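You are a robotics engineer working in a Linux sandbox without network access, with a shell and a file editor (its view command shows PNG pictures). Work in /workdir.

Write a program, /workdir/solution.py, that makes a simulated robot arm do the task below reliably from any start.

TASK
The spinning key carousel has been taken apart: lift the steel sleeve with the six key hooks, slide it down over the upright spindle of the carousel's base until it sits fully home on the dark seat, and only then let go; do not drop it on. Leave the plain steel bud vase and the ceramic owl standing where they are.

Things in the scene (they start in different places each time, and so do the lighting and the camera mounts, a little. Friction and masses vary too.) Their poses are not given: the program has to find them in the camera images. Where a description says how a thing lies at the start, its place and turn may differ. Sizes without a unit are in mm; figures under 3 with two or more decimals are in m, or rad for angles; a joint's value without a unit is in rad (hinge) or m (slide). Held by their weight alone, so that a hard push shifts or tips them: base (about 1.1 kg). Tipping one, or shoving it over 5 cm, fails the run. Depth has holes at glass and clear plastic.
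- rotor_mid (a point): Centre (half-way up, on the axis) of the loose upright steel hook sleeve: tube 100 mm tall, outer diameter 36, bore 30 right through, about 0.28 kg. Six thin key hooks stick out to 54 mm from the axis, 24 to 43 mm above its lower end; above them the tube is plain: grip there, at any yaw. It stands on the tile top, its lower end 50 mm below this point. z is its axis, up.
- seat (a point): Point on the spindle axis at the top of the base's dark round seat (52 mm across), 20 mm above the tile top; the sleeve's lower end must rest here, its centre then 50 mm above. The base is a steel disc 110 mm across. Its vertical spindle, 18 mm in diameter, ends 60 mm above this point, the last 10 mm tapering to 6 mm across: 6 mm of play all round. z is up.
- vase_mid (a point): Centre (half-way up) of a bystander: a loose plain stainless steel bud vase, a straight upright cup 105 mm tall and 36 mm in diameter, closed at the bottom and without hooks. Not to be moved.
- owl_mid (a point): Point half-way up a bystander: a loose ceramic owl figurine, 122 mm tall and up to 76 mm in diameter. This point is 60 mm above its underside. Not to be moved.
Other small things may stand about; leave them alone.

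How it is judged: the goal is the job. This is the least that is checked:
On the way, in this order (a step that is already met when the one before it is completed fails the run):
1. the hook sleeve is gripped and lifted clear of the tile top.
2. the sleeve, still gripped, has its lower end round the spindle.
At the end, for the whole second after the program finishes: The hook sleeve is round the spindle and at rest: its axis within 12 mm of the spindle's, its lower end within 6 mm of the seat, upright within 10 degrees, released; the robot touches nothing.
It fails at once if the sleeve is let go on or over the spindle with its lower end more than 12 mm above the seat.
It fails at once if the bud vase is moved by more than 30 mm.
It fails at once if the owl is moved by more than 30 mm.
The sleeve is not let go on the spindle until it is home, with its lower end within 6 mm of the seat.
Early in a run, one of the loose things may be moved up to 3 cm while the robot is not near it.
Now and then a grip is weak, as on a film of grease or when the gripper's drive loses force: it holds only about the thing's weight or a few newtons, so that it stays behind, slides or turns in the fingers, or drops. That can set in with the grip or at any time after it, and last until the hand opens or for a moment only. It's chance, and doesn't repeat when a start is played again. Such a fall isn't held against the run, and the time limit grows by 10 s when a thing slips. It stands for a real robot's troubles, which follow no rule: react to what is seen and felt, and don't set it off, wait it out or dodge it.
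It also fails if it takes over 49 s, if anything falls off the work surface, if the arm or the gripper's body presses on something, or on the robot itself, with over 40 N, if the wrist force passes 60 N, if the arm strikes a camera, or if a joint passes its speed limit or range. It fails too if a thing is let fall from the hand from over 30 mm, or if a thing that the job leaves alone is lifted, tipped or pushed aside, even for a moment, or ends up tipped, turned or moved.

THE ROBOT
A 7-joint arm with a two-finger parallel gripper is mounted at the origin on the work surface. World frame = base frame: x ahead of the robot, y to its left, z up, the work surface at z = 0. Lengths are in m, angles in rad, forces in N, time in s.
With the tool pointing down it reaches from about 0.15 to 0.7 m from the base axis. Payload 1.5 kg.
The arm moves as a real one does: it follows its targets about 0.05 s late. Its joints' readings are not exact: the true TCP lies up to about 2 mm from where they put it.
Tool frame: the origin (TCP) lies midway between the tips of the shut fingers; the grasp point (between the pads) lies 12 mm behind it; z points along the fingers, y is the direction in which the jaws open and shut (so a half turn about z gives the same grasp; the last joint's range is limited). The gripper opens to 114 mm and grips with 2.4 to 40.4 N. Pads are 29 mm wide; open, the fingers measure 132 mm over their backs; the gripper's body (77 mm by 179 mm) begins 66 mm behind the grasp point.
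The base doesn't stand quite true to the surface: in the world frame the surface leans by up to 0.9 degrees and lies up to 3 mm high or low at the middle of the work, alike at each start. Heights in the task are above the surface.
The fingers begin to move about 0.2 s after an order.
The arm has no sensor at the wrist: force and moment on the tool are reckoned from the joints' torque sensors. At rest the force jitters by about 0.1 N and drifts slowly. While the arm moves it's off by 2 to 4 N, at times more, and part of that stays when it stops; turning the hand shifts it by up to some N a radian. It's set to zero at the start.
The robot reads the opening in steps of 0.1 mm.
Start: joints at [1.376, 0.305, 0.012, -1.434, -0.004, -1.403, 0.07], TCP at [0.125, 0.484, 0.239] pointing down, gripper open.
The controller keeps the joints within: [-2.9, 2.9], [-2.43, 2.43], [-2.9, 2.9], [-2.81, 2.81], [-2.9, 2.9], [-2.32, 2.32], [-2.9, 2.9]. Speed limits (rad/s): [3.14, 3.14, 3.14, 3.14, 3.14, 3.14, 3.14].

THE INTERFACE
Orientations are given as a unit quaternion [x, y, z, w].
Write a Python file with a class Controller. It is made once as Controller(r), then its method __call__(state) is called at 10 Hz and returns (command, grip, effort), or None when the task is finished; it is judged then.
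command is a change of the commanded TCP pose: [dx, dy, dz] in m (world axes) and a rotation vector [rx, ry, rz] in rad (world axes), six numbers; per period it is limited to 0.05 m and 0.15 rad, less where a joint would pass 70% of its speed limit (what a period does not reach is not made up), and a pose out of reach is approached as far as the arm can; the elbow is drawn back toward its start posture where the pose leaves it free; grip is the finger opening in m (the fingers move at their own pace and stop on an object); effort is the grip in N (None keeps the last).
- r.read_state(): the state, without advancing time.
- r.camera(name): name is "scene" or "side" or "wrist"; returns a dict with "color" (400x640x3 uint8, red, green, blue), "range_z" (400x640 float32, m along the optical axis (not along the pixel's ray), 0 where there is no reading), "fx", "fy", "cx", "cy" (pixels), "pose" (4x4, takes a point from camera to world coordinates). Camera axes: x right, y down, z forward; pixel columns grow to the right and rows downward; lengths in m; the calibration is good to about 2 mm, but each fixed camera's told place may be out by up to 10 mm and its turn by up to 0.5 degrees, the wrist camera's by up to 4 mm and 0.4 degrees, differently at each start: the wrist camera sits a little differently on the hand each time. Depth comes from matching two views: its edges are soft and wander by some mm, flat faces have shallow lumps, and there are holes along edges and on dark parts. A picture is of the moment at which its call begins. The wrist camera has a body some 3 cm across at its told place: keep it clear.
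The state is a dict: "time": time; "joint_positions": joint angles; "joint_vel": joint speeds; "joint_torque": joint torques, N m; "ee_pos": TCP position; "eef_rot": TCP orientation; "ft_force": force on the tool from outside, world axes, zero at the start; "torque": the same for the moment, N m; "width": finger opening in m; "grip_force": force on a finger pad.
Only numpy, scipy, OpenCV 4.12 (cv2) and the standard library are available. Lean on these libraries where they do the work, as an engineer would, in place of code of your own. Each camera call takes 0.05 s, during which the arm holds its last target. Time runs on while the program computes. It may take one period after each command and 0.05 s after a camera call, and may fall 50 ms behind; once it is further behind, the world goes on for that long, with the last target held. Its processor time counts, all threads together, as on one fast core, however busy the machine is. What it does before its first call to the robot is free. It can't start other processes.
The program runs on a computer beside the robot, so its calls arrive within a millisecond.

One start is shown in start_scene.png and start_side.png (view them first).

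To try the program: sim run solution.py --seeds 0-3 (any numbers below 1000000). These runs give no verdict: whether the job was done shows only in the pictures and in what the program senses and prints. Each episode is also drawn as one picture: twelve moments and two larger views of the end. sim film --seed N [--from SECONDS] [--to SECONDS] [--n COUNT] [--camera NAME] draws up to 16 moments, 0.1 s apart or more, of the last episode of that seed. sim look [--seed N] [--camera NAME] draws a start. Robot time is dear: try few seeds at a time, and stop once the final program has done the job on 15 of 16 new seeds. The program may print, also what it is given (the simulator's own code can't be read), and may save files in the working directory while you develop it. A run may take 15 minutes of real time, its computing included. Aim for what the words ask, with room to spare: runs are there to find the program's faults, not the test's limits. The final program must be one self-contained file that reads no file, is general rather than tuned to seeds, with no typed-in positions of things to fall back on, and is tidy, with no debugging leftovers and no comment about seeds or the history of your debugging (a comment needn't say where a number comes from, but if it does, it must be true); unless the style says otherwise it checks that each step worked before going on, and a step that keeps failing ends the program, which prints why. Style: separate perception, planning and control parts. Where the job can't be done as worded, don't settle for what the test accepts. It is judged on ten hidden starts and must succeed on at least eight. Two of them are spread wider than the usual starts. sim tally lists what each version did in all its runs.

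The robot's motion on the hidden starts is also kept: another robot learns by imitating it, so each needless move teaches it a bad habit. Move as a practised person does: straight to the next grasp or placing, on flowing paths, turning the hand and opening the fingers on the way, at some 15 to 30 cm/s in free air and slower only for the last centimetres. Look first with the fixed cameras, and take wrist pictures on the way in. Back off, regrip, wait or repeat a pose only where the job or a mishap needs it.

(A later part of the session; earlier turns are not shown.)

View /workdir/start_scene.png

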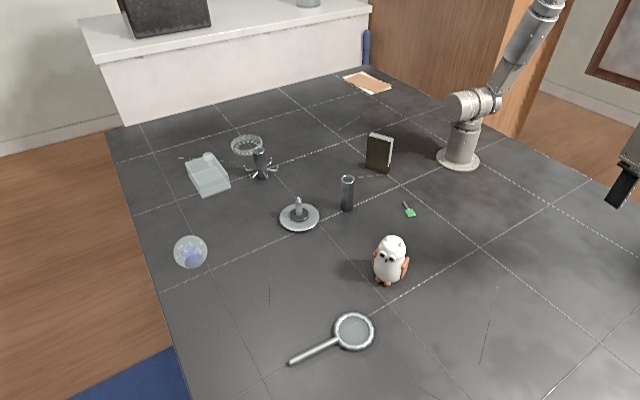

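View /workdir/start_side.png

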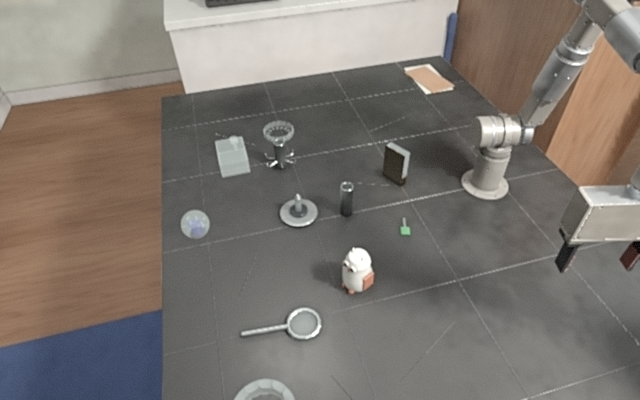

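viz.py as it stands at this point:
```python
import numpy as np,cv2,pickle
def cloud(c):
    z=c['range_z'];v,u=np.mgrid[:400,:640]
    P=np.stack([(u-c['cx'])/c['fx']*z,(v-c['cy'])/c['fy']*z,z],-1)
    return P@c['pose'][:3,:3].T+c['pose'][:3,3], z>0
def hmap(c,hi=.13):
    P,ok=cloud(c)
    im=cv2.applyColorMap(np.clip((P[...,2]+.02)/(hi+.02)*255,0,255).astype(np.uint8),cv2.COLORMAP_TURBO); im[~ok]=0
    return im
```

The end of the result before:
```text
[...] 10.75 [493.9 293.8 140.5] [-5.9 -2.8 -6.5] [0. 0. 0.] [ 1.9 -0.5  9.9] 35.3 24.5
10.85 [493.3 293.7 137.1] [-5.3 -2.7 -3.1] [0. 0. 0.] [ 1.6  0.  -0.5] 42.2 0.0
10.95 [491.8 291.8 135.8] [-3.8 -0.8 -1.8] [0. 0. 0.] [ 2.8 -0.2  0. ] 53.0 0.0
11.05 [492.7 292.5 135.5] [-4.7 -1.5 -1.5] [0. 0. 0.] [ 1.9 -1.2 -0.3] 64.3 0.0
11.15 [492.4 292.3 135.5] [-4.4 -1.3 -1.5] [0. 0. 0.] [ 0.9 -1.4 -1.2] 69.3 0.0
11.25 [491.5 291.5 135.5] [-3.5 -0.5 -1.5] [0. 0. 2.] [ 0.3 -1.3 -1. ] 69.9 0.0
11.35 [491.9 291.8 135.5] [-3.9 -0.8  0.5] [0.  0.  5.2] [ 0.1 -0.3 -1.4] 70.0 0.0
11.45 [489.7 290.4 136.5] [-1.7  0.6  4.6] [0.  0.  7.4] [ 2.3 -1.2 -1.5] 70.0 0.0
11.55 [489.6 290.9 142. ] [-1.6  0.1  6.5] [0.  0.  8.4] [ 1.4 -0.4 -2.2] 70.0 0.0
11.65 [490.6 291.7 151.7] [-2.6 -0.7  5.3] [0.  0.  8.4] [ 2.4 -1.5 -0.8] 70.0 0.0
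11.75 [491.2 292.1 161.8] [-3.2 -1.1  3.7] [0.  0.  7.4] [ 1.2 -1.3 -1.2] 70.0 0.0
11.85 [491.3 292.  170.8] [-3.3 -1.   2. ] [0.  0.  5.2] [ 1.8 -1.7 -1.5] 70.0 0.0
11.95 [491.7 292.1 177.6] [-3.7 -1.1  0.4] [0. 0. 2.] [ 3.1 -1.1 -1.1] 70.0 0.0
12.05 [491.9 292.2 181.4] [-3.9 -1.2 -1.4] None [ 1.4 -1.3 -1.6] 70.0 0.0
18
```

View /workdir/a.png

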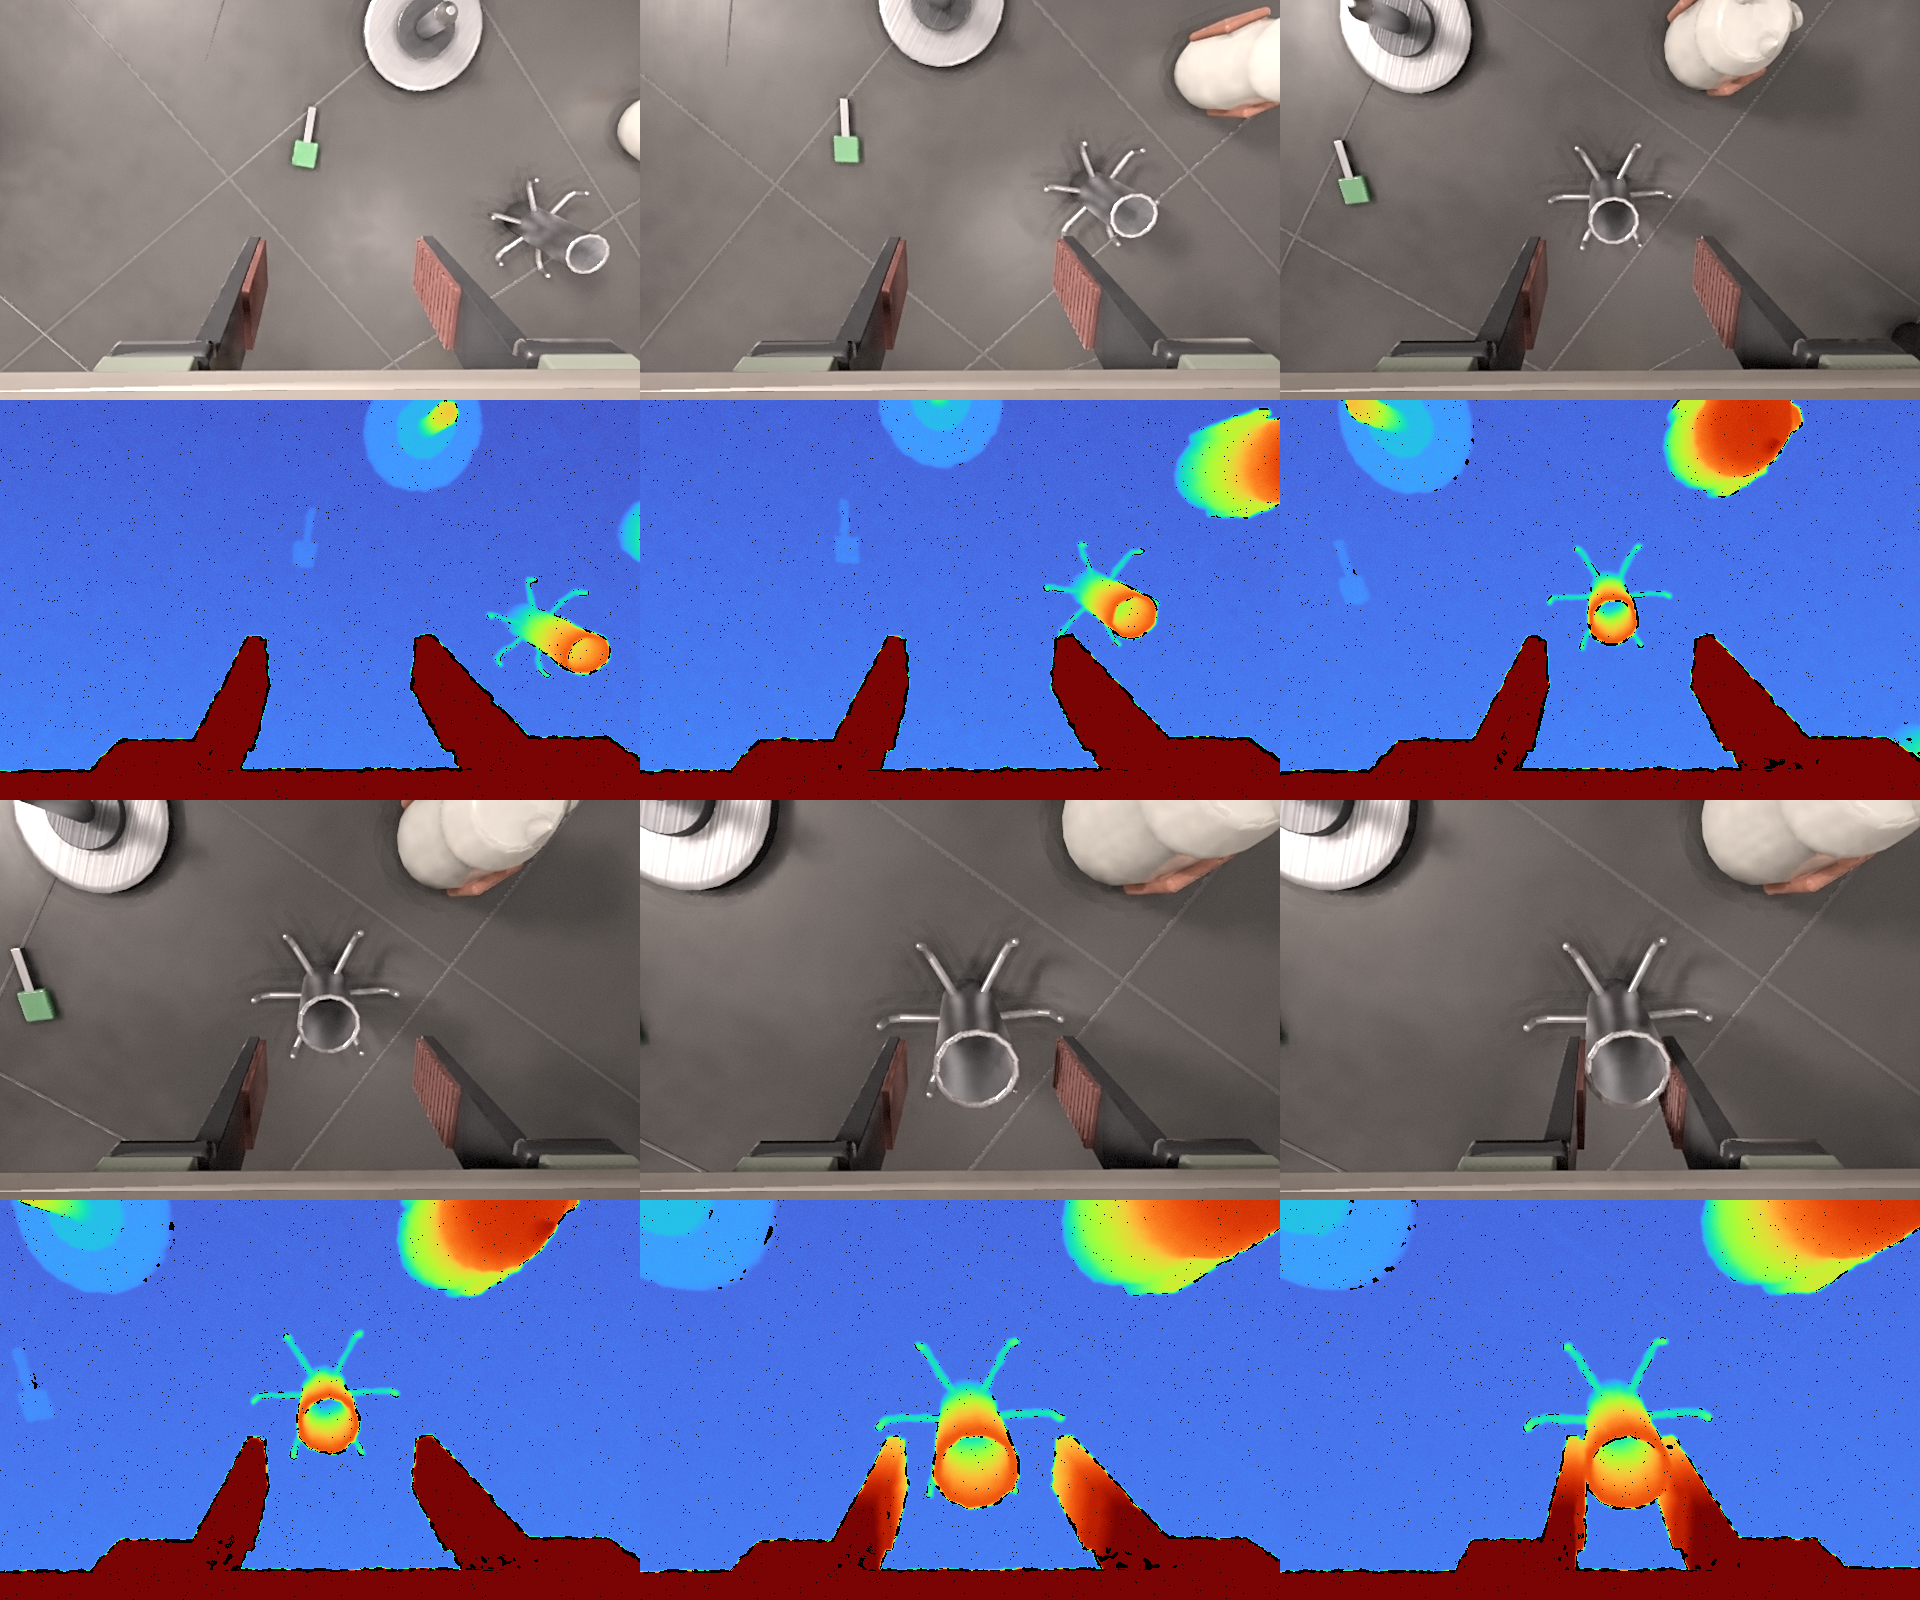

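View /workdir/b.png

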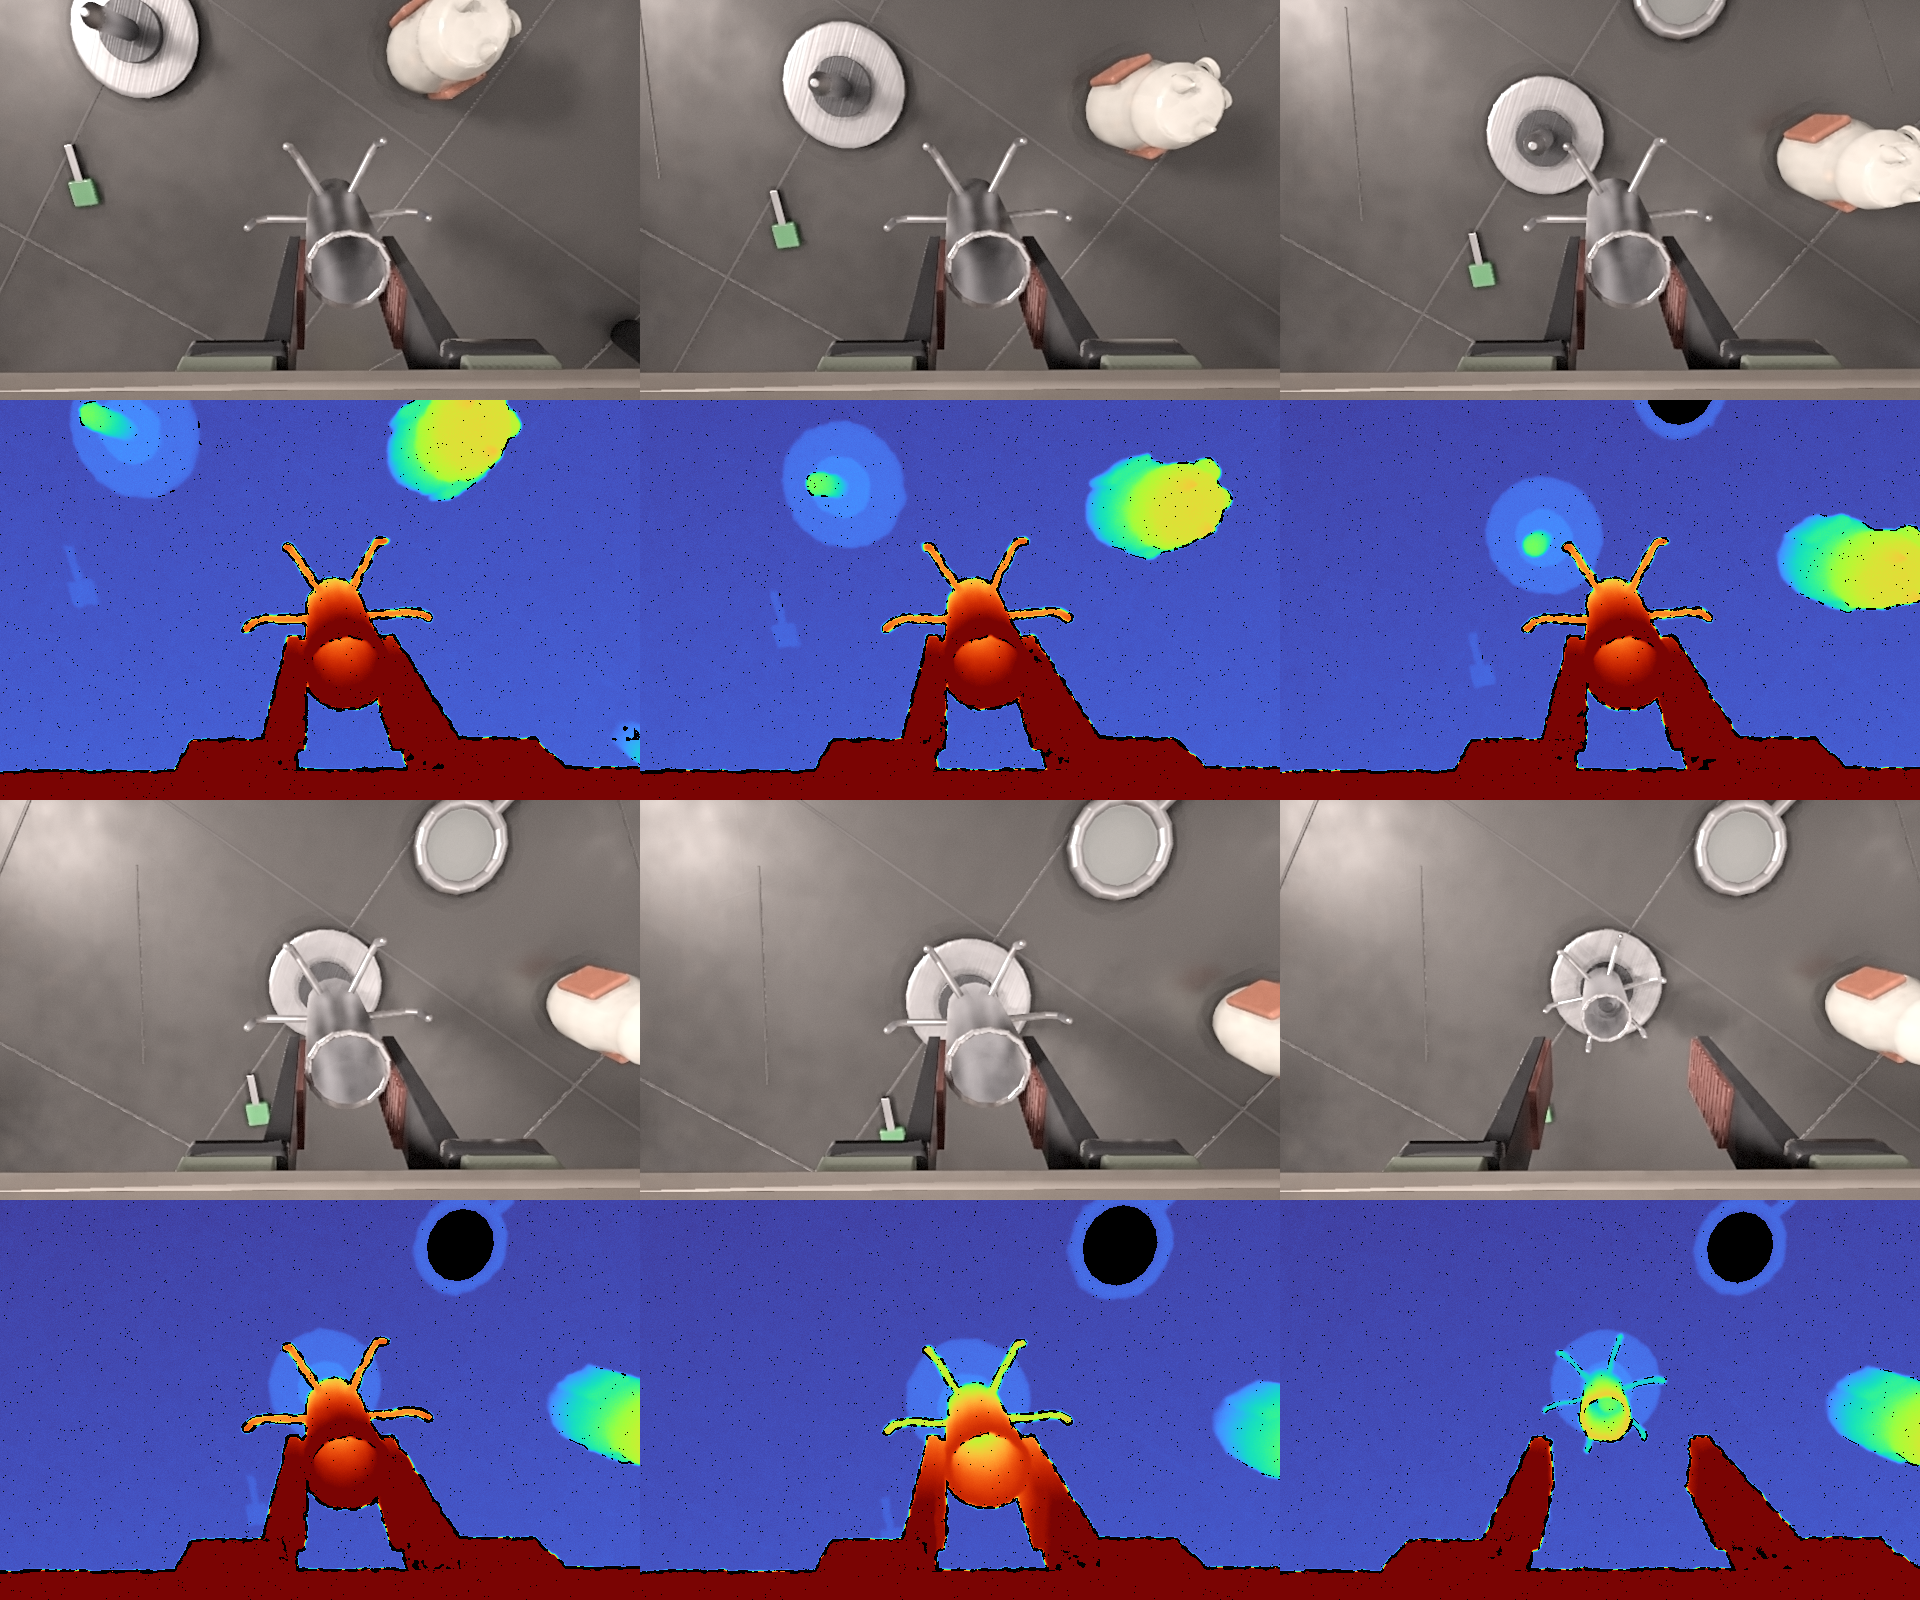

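```bash
cd /workdir; cat > t2.py <<'E'
from viz import *
from scipy.optimize import least_squares
from scipy.spatial.transform import Rotation as R
np.set_printoptions(precision=4,suppress=True,linewidth=160)
log,pics=pickle.load(open('data/probe.pkl','rb'))
out=[]
for i,c0,rad in((5,(.475,.075),0),(7,(.475,.075),0),(12,(.492,.297),1)):
    P,ok=cloud(pics[i][1]);P=P[ok]
    m=abs(P[:,2])<.01;A=np.c_[P[:,:2],np.ones(len(P))]
    for th in(.005,.003,.002):
        c=np.linalg.lstsq(A[m],P[m,2],rcond=None)[0];h=P[:,2]-A@c;m=abs(h)<th
    print(c)
    s=(np.linalg.norm(P[:,:2]-c0,axis=1)<.03)&(h>.06)&(h<.11)
    if rad: x=P[s&(h>.072),:2].mean(0)
    else: x=least_squares(lambda x:np.linalg.norm(P[s,:2]-x,axis=1)-.0165,c0,loss='cauchy',f_scale=.002).x
    print(x)
    r=np.linalg.norm(P[:,:2]-x,axis=1);s=(r<.07)&(h<.11)&(h>-.005)
    im=np.full((960,600,3),255,np.uint8)
    for k in range(0,120,10): im[920-k*8]=200; im[:,min(k*8,599)]=200
    im[(920-h[s]*8000).astype(int),(r[s]*8000).astype(int)]=0
    out.append(cv2.erode(im,np.ones((2,2))))
cv2.imwrite('a.png',np.hstack(out))
# kinematics
Q=np.array([l[0]['joint_positions'] for l in log]);X=np.array([l[0]['ee_pos'] for l in log]);Ro=R.from_quat([l[0]['eef_rot'] for l in log])
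for k in (0,12,26,45,75,100): print(Q[k],X[k],(Ro[k]*(R.from_euler('z',.6)*R.from_euler('x',np.pi)).inv()).as_rotvec())
def fk(L):
    r=R.identity(len(Q));p=np.zeros((len(Q),3))
    for j,(ax,sg) in enumerate(zip('zyzyzyz',(1,1,1,-1,1,-1,1))):
        r=r*R.from_euler(ax,sg*Q[:,j])
        if j==0:p+=[0,0,L[0]]
        if j==2:p+=r.apply([L[4],0,L[1]])
        if j==3:p+=r.apply([L[5],0,L[2]])
        if j==5:p+=r.apply([0,0,L[3]])
    return p,r
s=least_squares(lambda L:(fk(np.r_[L,0,0])[0]-X).ravel(),[.3,.4,.4,.3]);print(s.x,s.fun.std(),(fk(np.r_[s.x,0,0])[1].inv()*Ro).as_rotvec()[::30])
E
python3 t2.py
```

View /workdir/a.png

```text
[-0.0128 -0.0096  0.0076]
[0.4666 0.0673]
[-0.0128 -0.0099  0.0078]
[0.4771 0.0798]
[-0.0126 -0.0111  0.0073]
[0.4886 0.2893]
[ 1.3774  0.3049  0.0146 -1.4387  0.0012 -1.4036  0.0679] [0.1212 0.483  0.2365] [-0.0019  0.0078  0.7231]
[ 1.0689  0.1495 -0.2237 -1.7265  0.0322 -1.2701 -0.1397] [0.2868 0.2877 0.2077] [-0.0022 -0.0009  0.3777]
[ 0.4527  0.3465 -0.3071 -1.5969  0.1084 -1.2082 -0.4694] [0.4701 0.0706 0.1714] [-0.0003 -0.0071 -0.0056]
[ 0.3431  0.4347 -0.1619 -1.7721  0.0817 -0.9383 -0.4544] [0.469  0.0705 0.0654] [-0.0014 -0.0035  0.0023]
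[ 0.5706  0.4902  0.0392 -1.3296 -0.0257 -1.318   0.019 ] [0.4921 0.2909 0.1771] [-0.0028 -0.0071 -0.0075]
[ 0.5757  0.5175  0.0346 -1.3989 -0.0245 -1.2126  0.0199] [0.4933 0.2937 0.1371] [ 0.0026 -0.0139 -0.0058]
[2.9911 0.3789 0.3737 3.0517] 0.01686432017572908 [[-0.      0.     -3.1416]
 [ 0.      0.     -3.1416]
 [ 0.     -0.     -3.1416]
 [ 0.      0.     -3.1416]]
```

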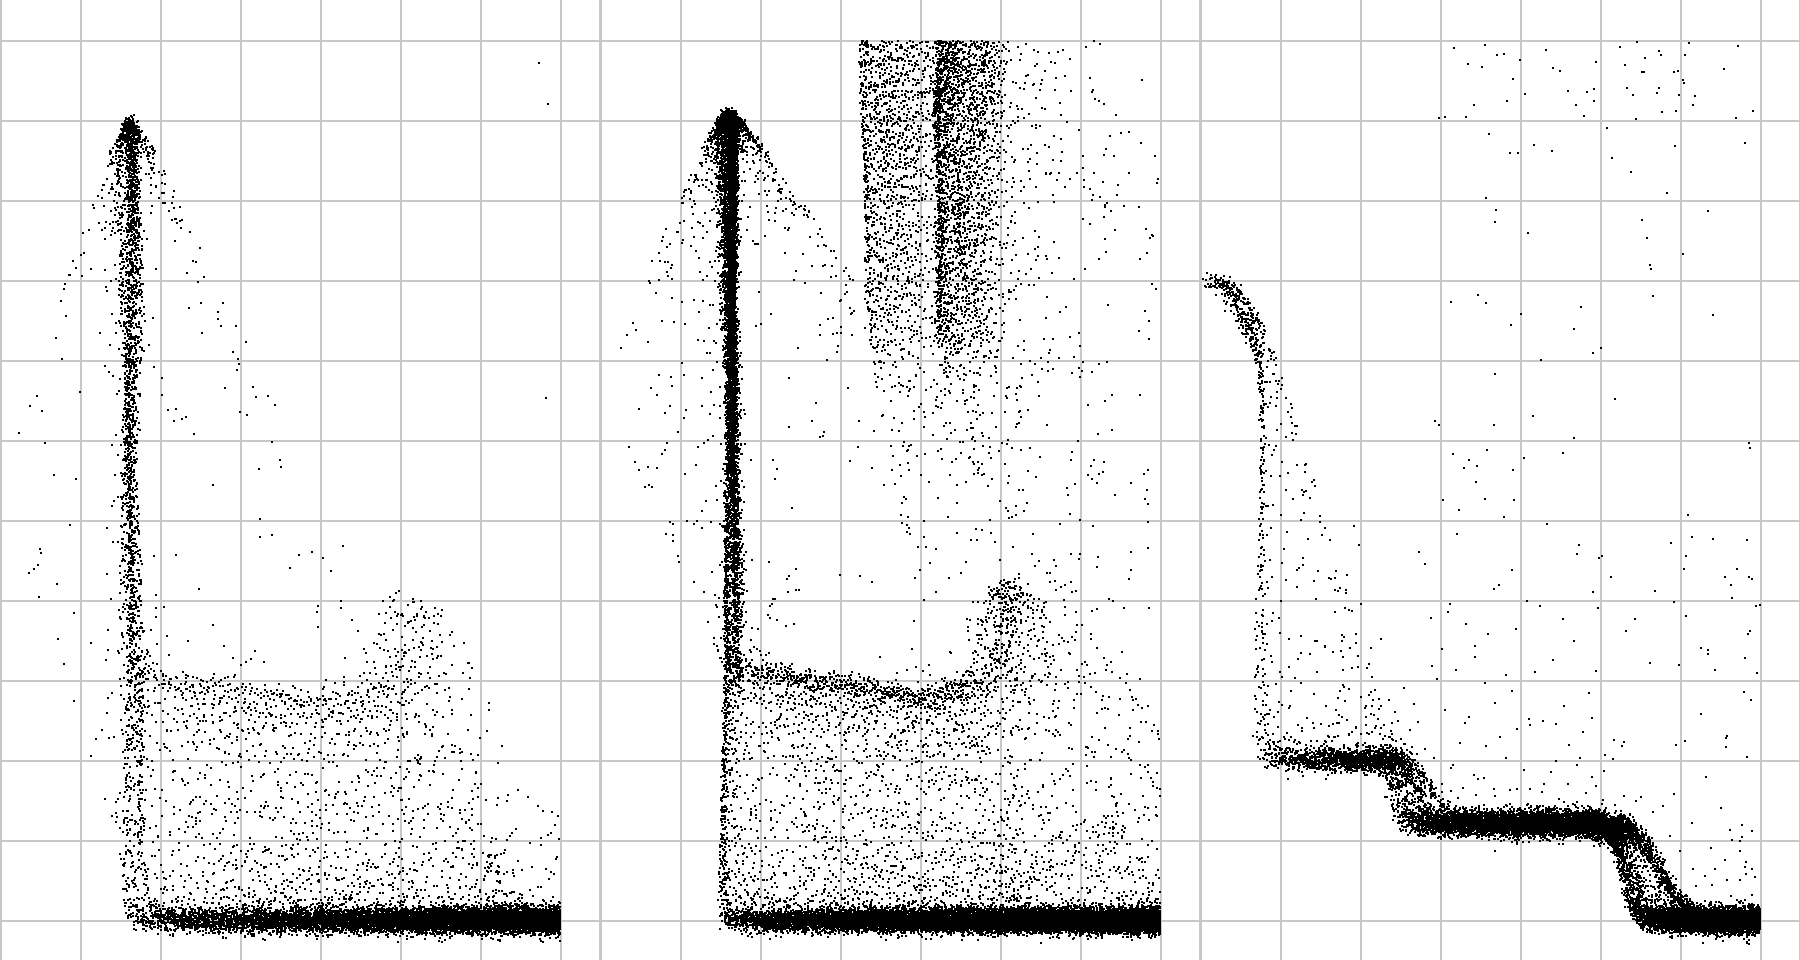

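```bash
cd /workdir; cat > t3.py <<'E'
from viz import *
from scipy.optimize import least_squares
from scipy.spatial.transform import Rotation as R
np.set_printoptions(precision=4,suppress=True,linewidth=160)
log,pics=pickle.load(open('data/probe.pkl','rb'))
for i,(st,c) in enumerate(pics):
    P,ok=cloud(c);col=c['color'].astype(int);g=ok&(col[...,1]-col[...,0]>30)
    key=P[g].mean(0) if g.any() else None
    P=P[ok];h=P[:,2];c0=(.472,.072)
    s=(np.linalg.norm(P[:,:2]-c0,axis=1)<.03)&(h>.06)&(h<.11)
    x=least_squares(lambda x:np.linalg.norm(P[s,:2]-x,axis=1)-.0165,c0,loss='cauchy',f_scale=.002).x if s.sum()>50 else None
    T=np.eye(4);T[:3,:3]=R.from_quat(st['eef_rot']).as_matrix();T[:3,3]=st['ee_pos']
    print(i,'%.2f'%st['time'],st['ee_pos'],x,key,(np.linalg.inv(T)@c['pose'])[:3,3])
Q=np.array([l[0]['joint_positions'] for l in log]);X=np.array([l[0]['ee_pos'] for l in log])
r=R.identity(len(Q));cols=[np.tile([0,0,1.],(len(Q),1))];names=['h']
for j,(ax,sg) in enumerate(zip('zyzyzyz',(1,1,1,-1,1,-1,1))):
    r=r*R.from_euler(ax,sg*Q[:,j])
    for k in ({0:[0],2:[0,2],3:[0,2],4:[0],5:[0,2]}.get(j,[])): cols.append(r.apply(np.eye(3)[k]));names.append((j,k))
A=np.stack([c.ravel() for c in cols],1);s=np.linalg.lstsq(A,X.ravel(),rcond=None)[0];print(list(zip(names,s.round(4))),(A@s-X.ravel()).std())
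E
python3 t3.py
```

View /workdir/pics/film_7_0.png

```text
0 0.00 [0.1212 0.483  0.2365] None None [ 0.0798 -0.0119 -0.1652]
1 1.45 [0.3295 0.2362 0.2015] [0.4656 0.066 ] [0.3265 0.2674 0.0044] [ 0.0798 -0.0119 -0.1652]
2 1.80 [0.3871 0.1616 0.1878] [0.4653 0.067 ] [0.3262 0.2675 0.0054] [ 0.0798 -0.0119 -0.1652]
3 2.15 [0.4356 0.1064 0.1785] [0.4659 0.0671] [0.3264 0.2675 0.0061] [ 0.0798 -0.0119 -0.1652]
4 2.50 [0.464  0.0724 0.1734] [0.4667 0.0674] [0.3264 0.2676 0.0065] [ 0.0798 -0.0119 -0.1652]
5 2.95 [0.4698 0.0706 0.1709] [0.4666 0.0673] [0.3267 0.2677 0.0068] [ 0.0798 -0.0119 -0.1652]
6 3.70 [0.47   0.0703 0.1226] [0.4764 0.0801] [0.3271 0.2674 0.0067] [ 0.0798 -0.0119 -0.1652]
7 4.45 [0.4694 0.0703 0.0667] [0.4771 0.0798] None [ 0.0798 -0.0119 -0.1652]
8 5.30 [0.4694 0.0699 0.0664] [0.48   0.0757] None [ 0.0798 -0.0119 -0.1652]
9 5.85 [0.4676 0.0696 0.1112] [0.4776 0.0753] [0.3272 0.2673 0.0068] [ 0.0798 -0.0119 -0.1652]
10 6.50 [0.4696 0.0758 0.178 ] None [0.3266 0.2676 0.0067] [ 0.0798 -0.0119 -0.1652]
11 6.95 [0.477  0.1472 0.1783] None [0.3264 0.2677 0.0061] [ 0.0798 -0.0119 -0.1652]
12 7.30 [0.4843 0.2168 0.178 ] None [0.3266 0.2679 0.0061] [ 0.0798 -0.0119 -0.1652]
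13 7.55 [0.4929 0.2482 0.1784] None [0.3269 0.268  0.0062] [ 0.0798 -0.0119 -0.1652]
14 8.20 [0.4921 0.2909 0.1771] None [0.3277 0.269  0.0072] [ 0.0798 -0.0119 -0.1652]
15 8.65 [0.4928 0.2913 0.1586] None [0.3283 0.2696 0.008 ] [ 0.0798 -0.0119 -0.1652]
16 10.50 [0.4939 0.2938 0.1405] None [0.3371 0.2745 0.012 ] [ 0.0798 -0.0119 -0.1652]
17 12.05 [0.4919 0.2922 0.1814] None [0.3345 0.2583 0.0162] [ 0.0798 -0.0119 -0.1652]
[('h', np.float64(2.4515)), ((0, 0), np.float64(-0.2022)), ((2, 0), np.float64(-0.0015)), ((2, 2), np.float64(0.4772)), ((3, 0), np.float64(-0.2458)), ((3, 2), np.float64(0.3776)), ((4, 0), np.float64(0.3008)), ((5, 0), np.float64(-0.1821)), ((5, 2), np.float64(2.5511))] 0.012790900383652722
```

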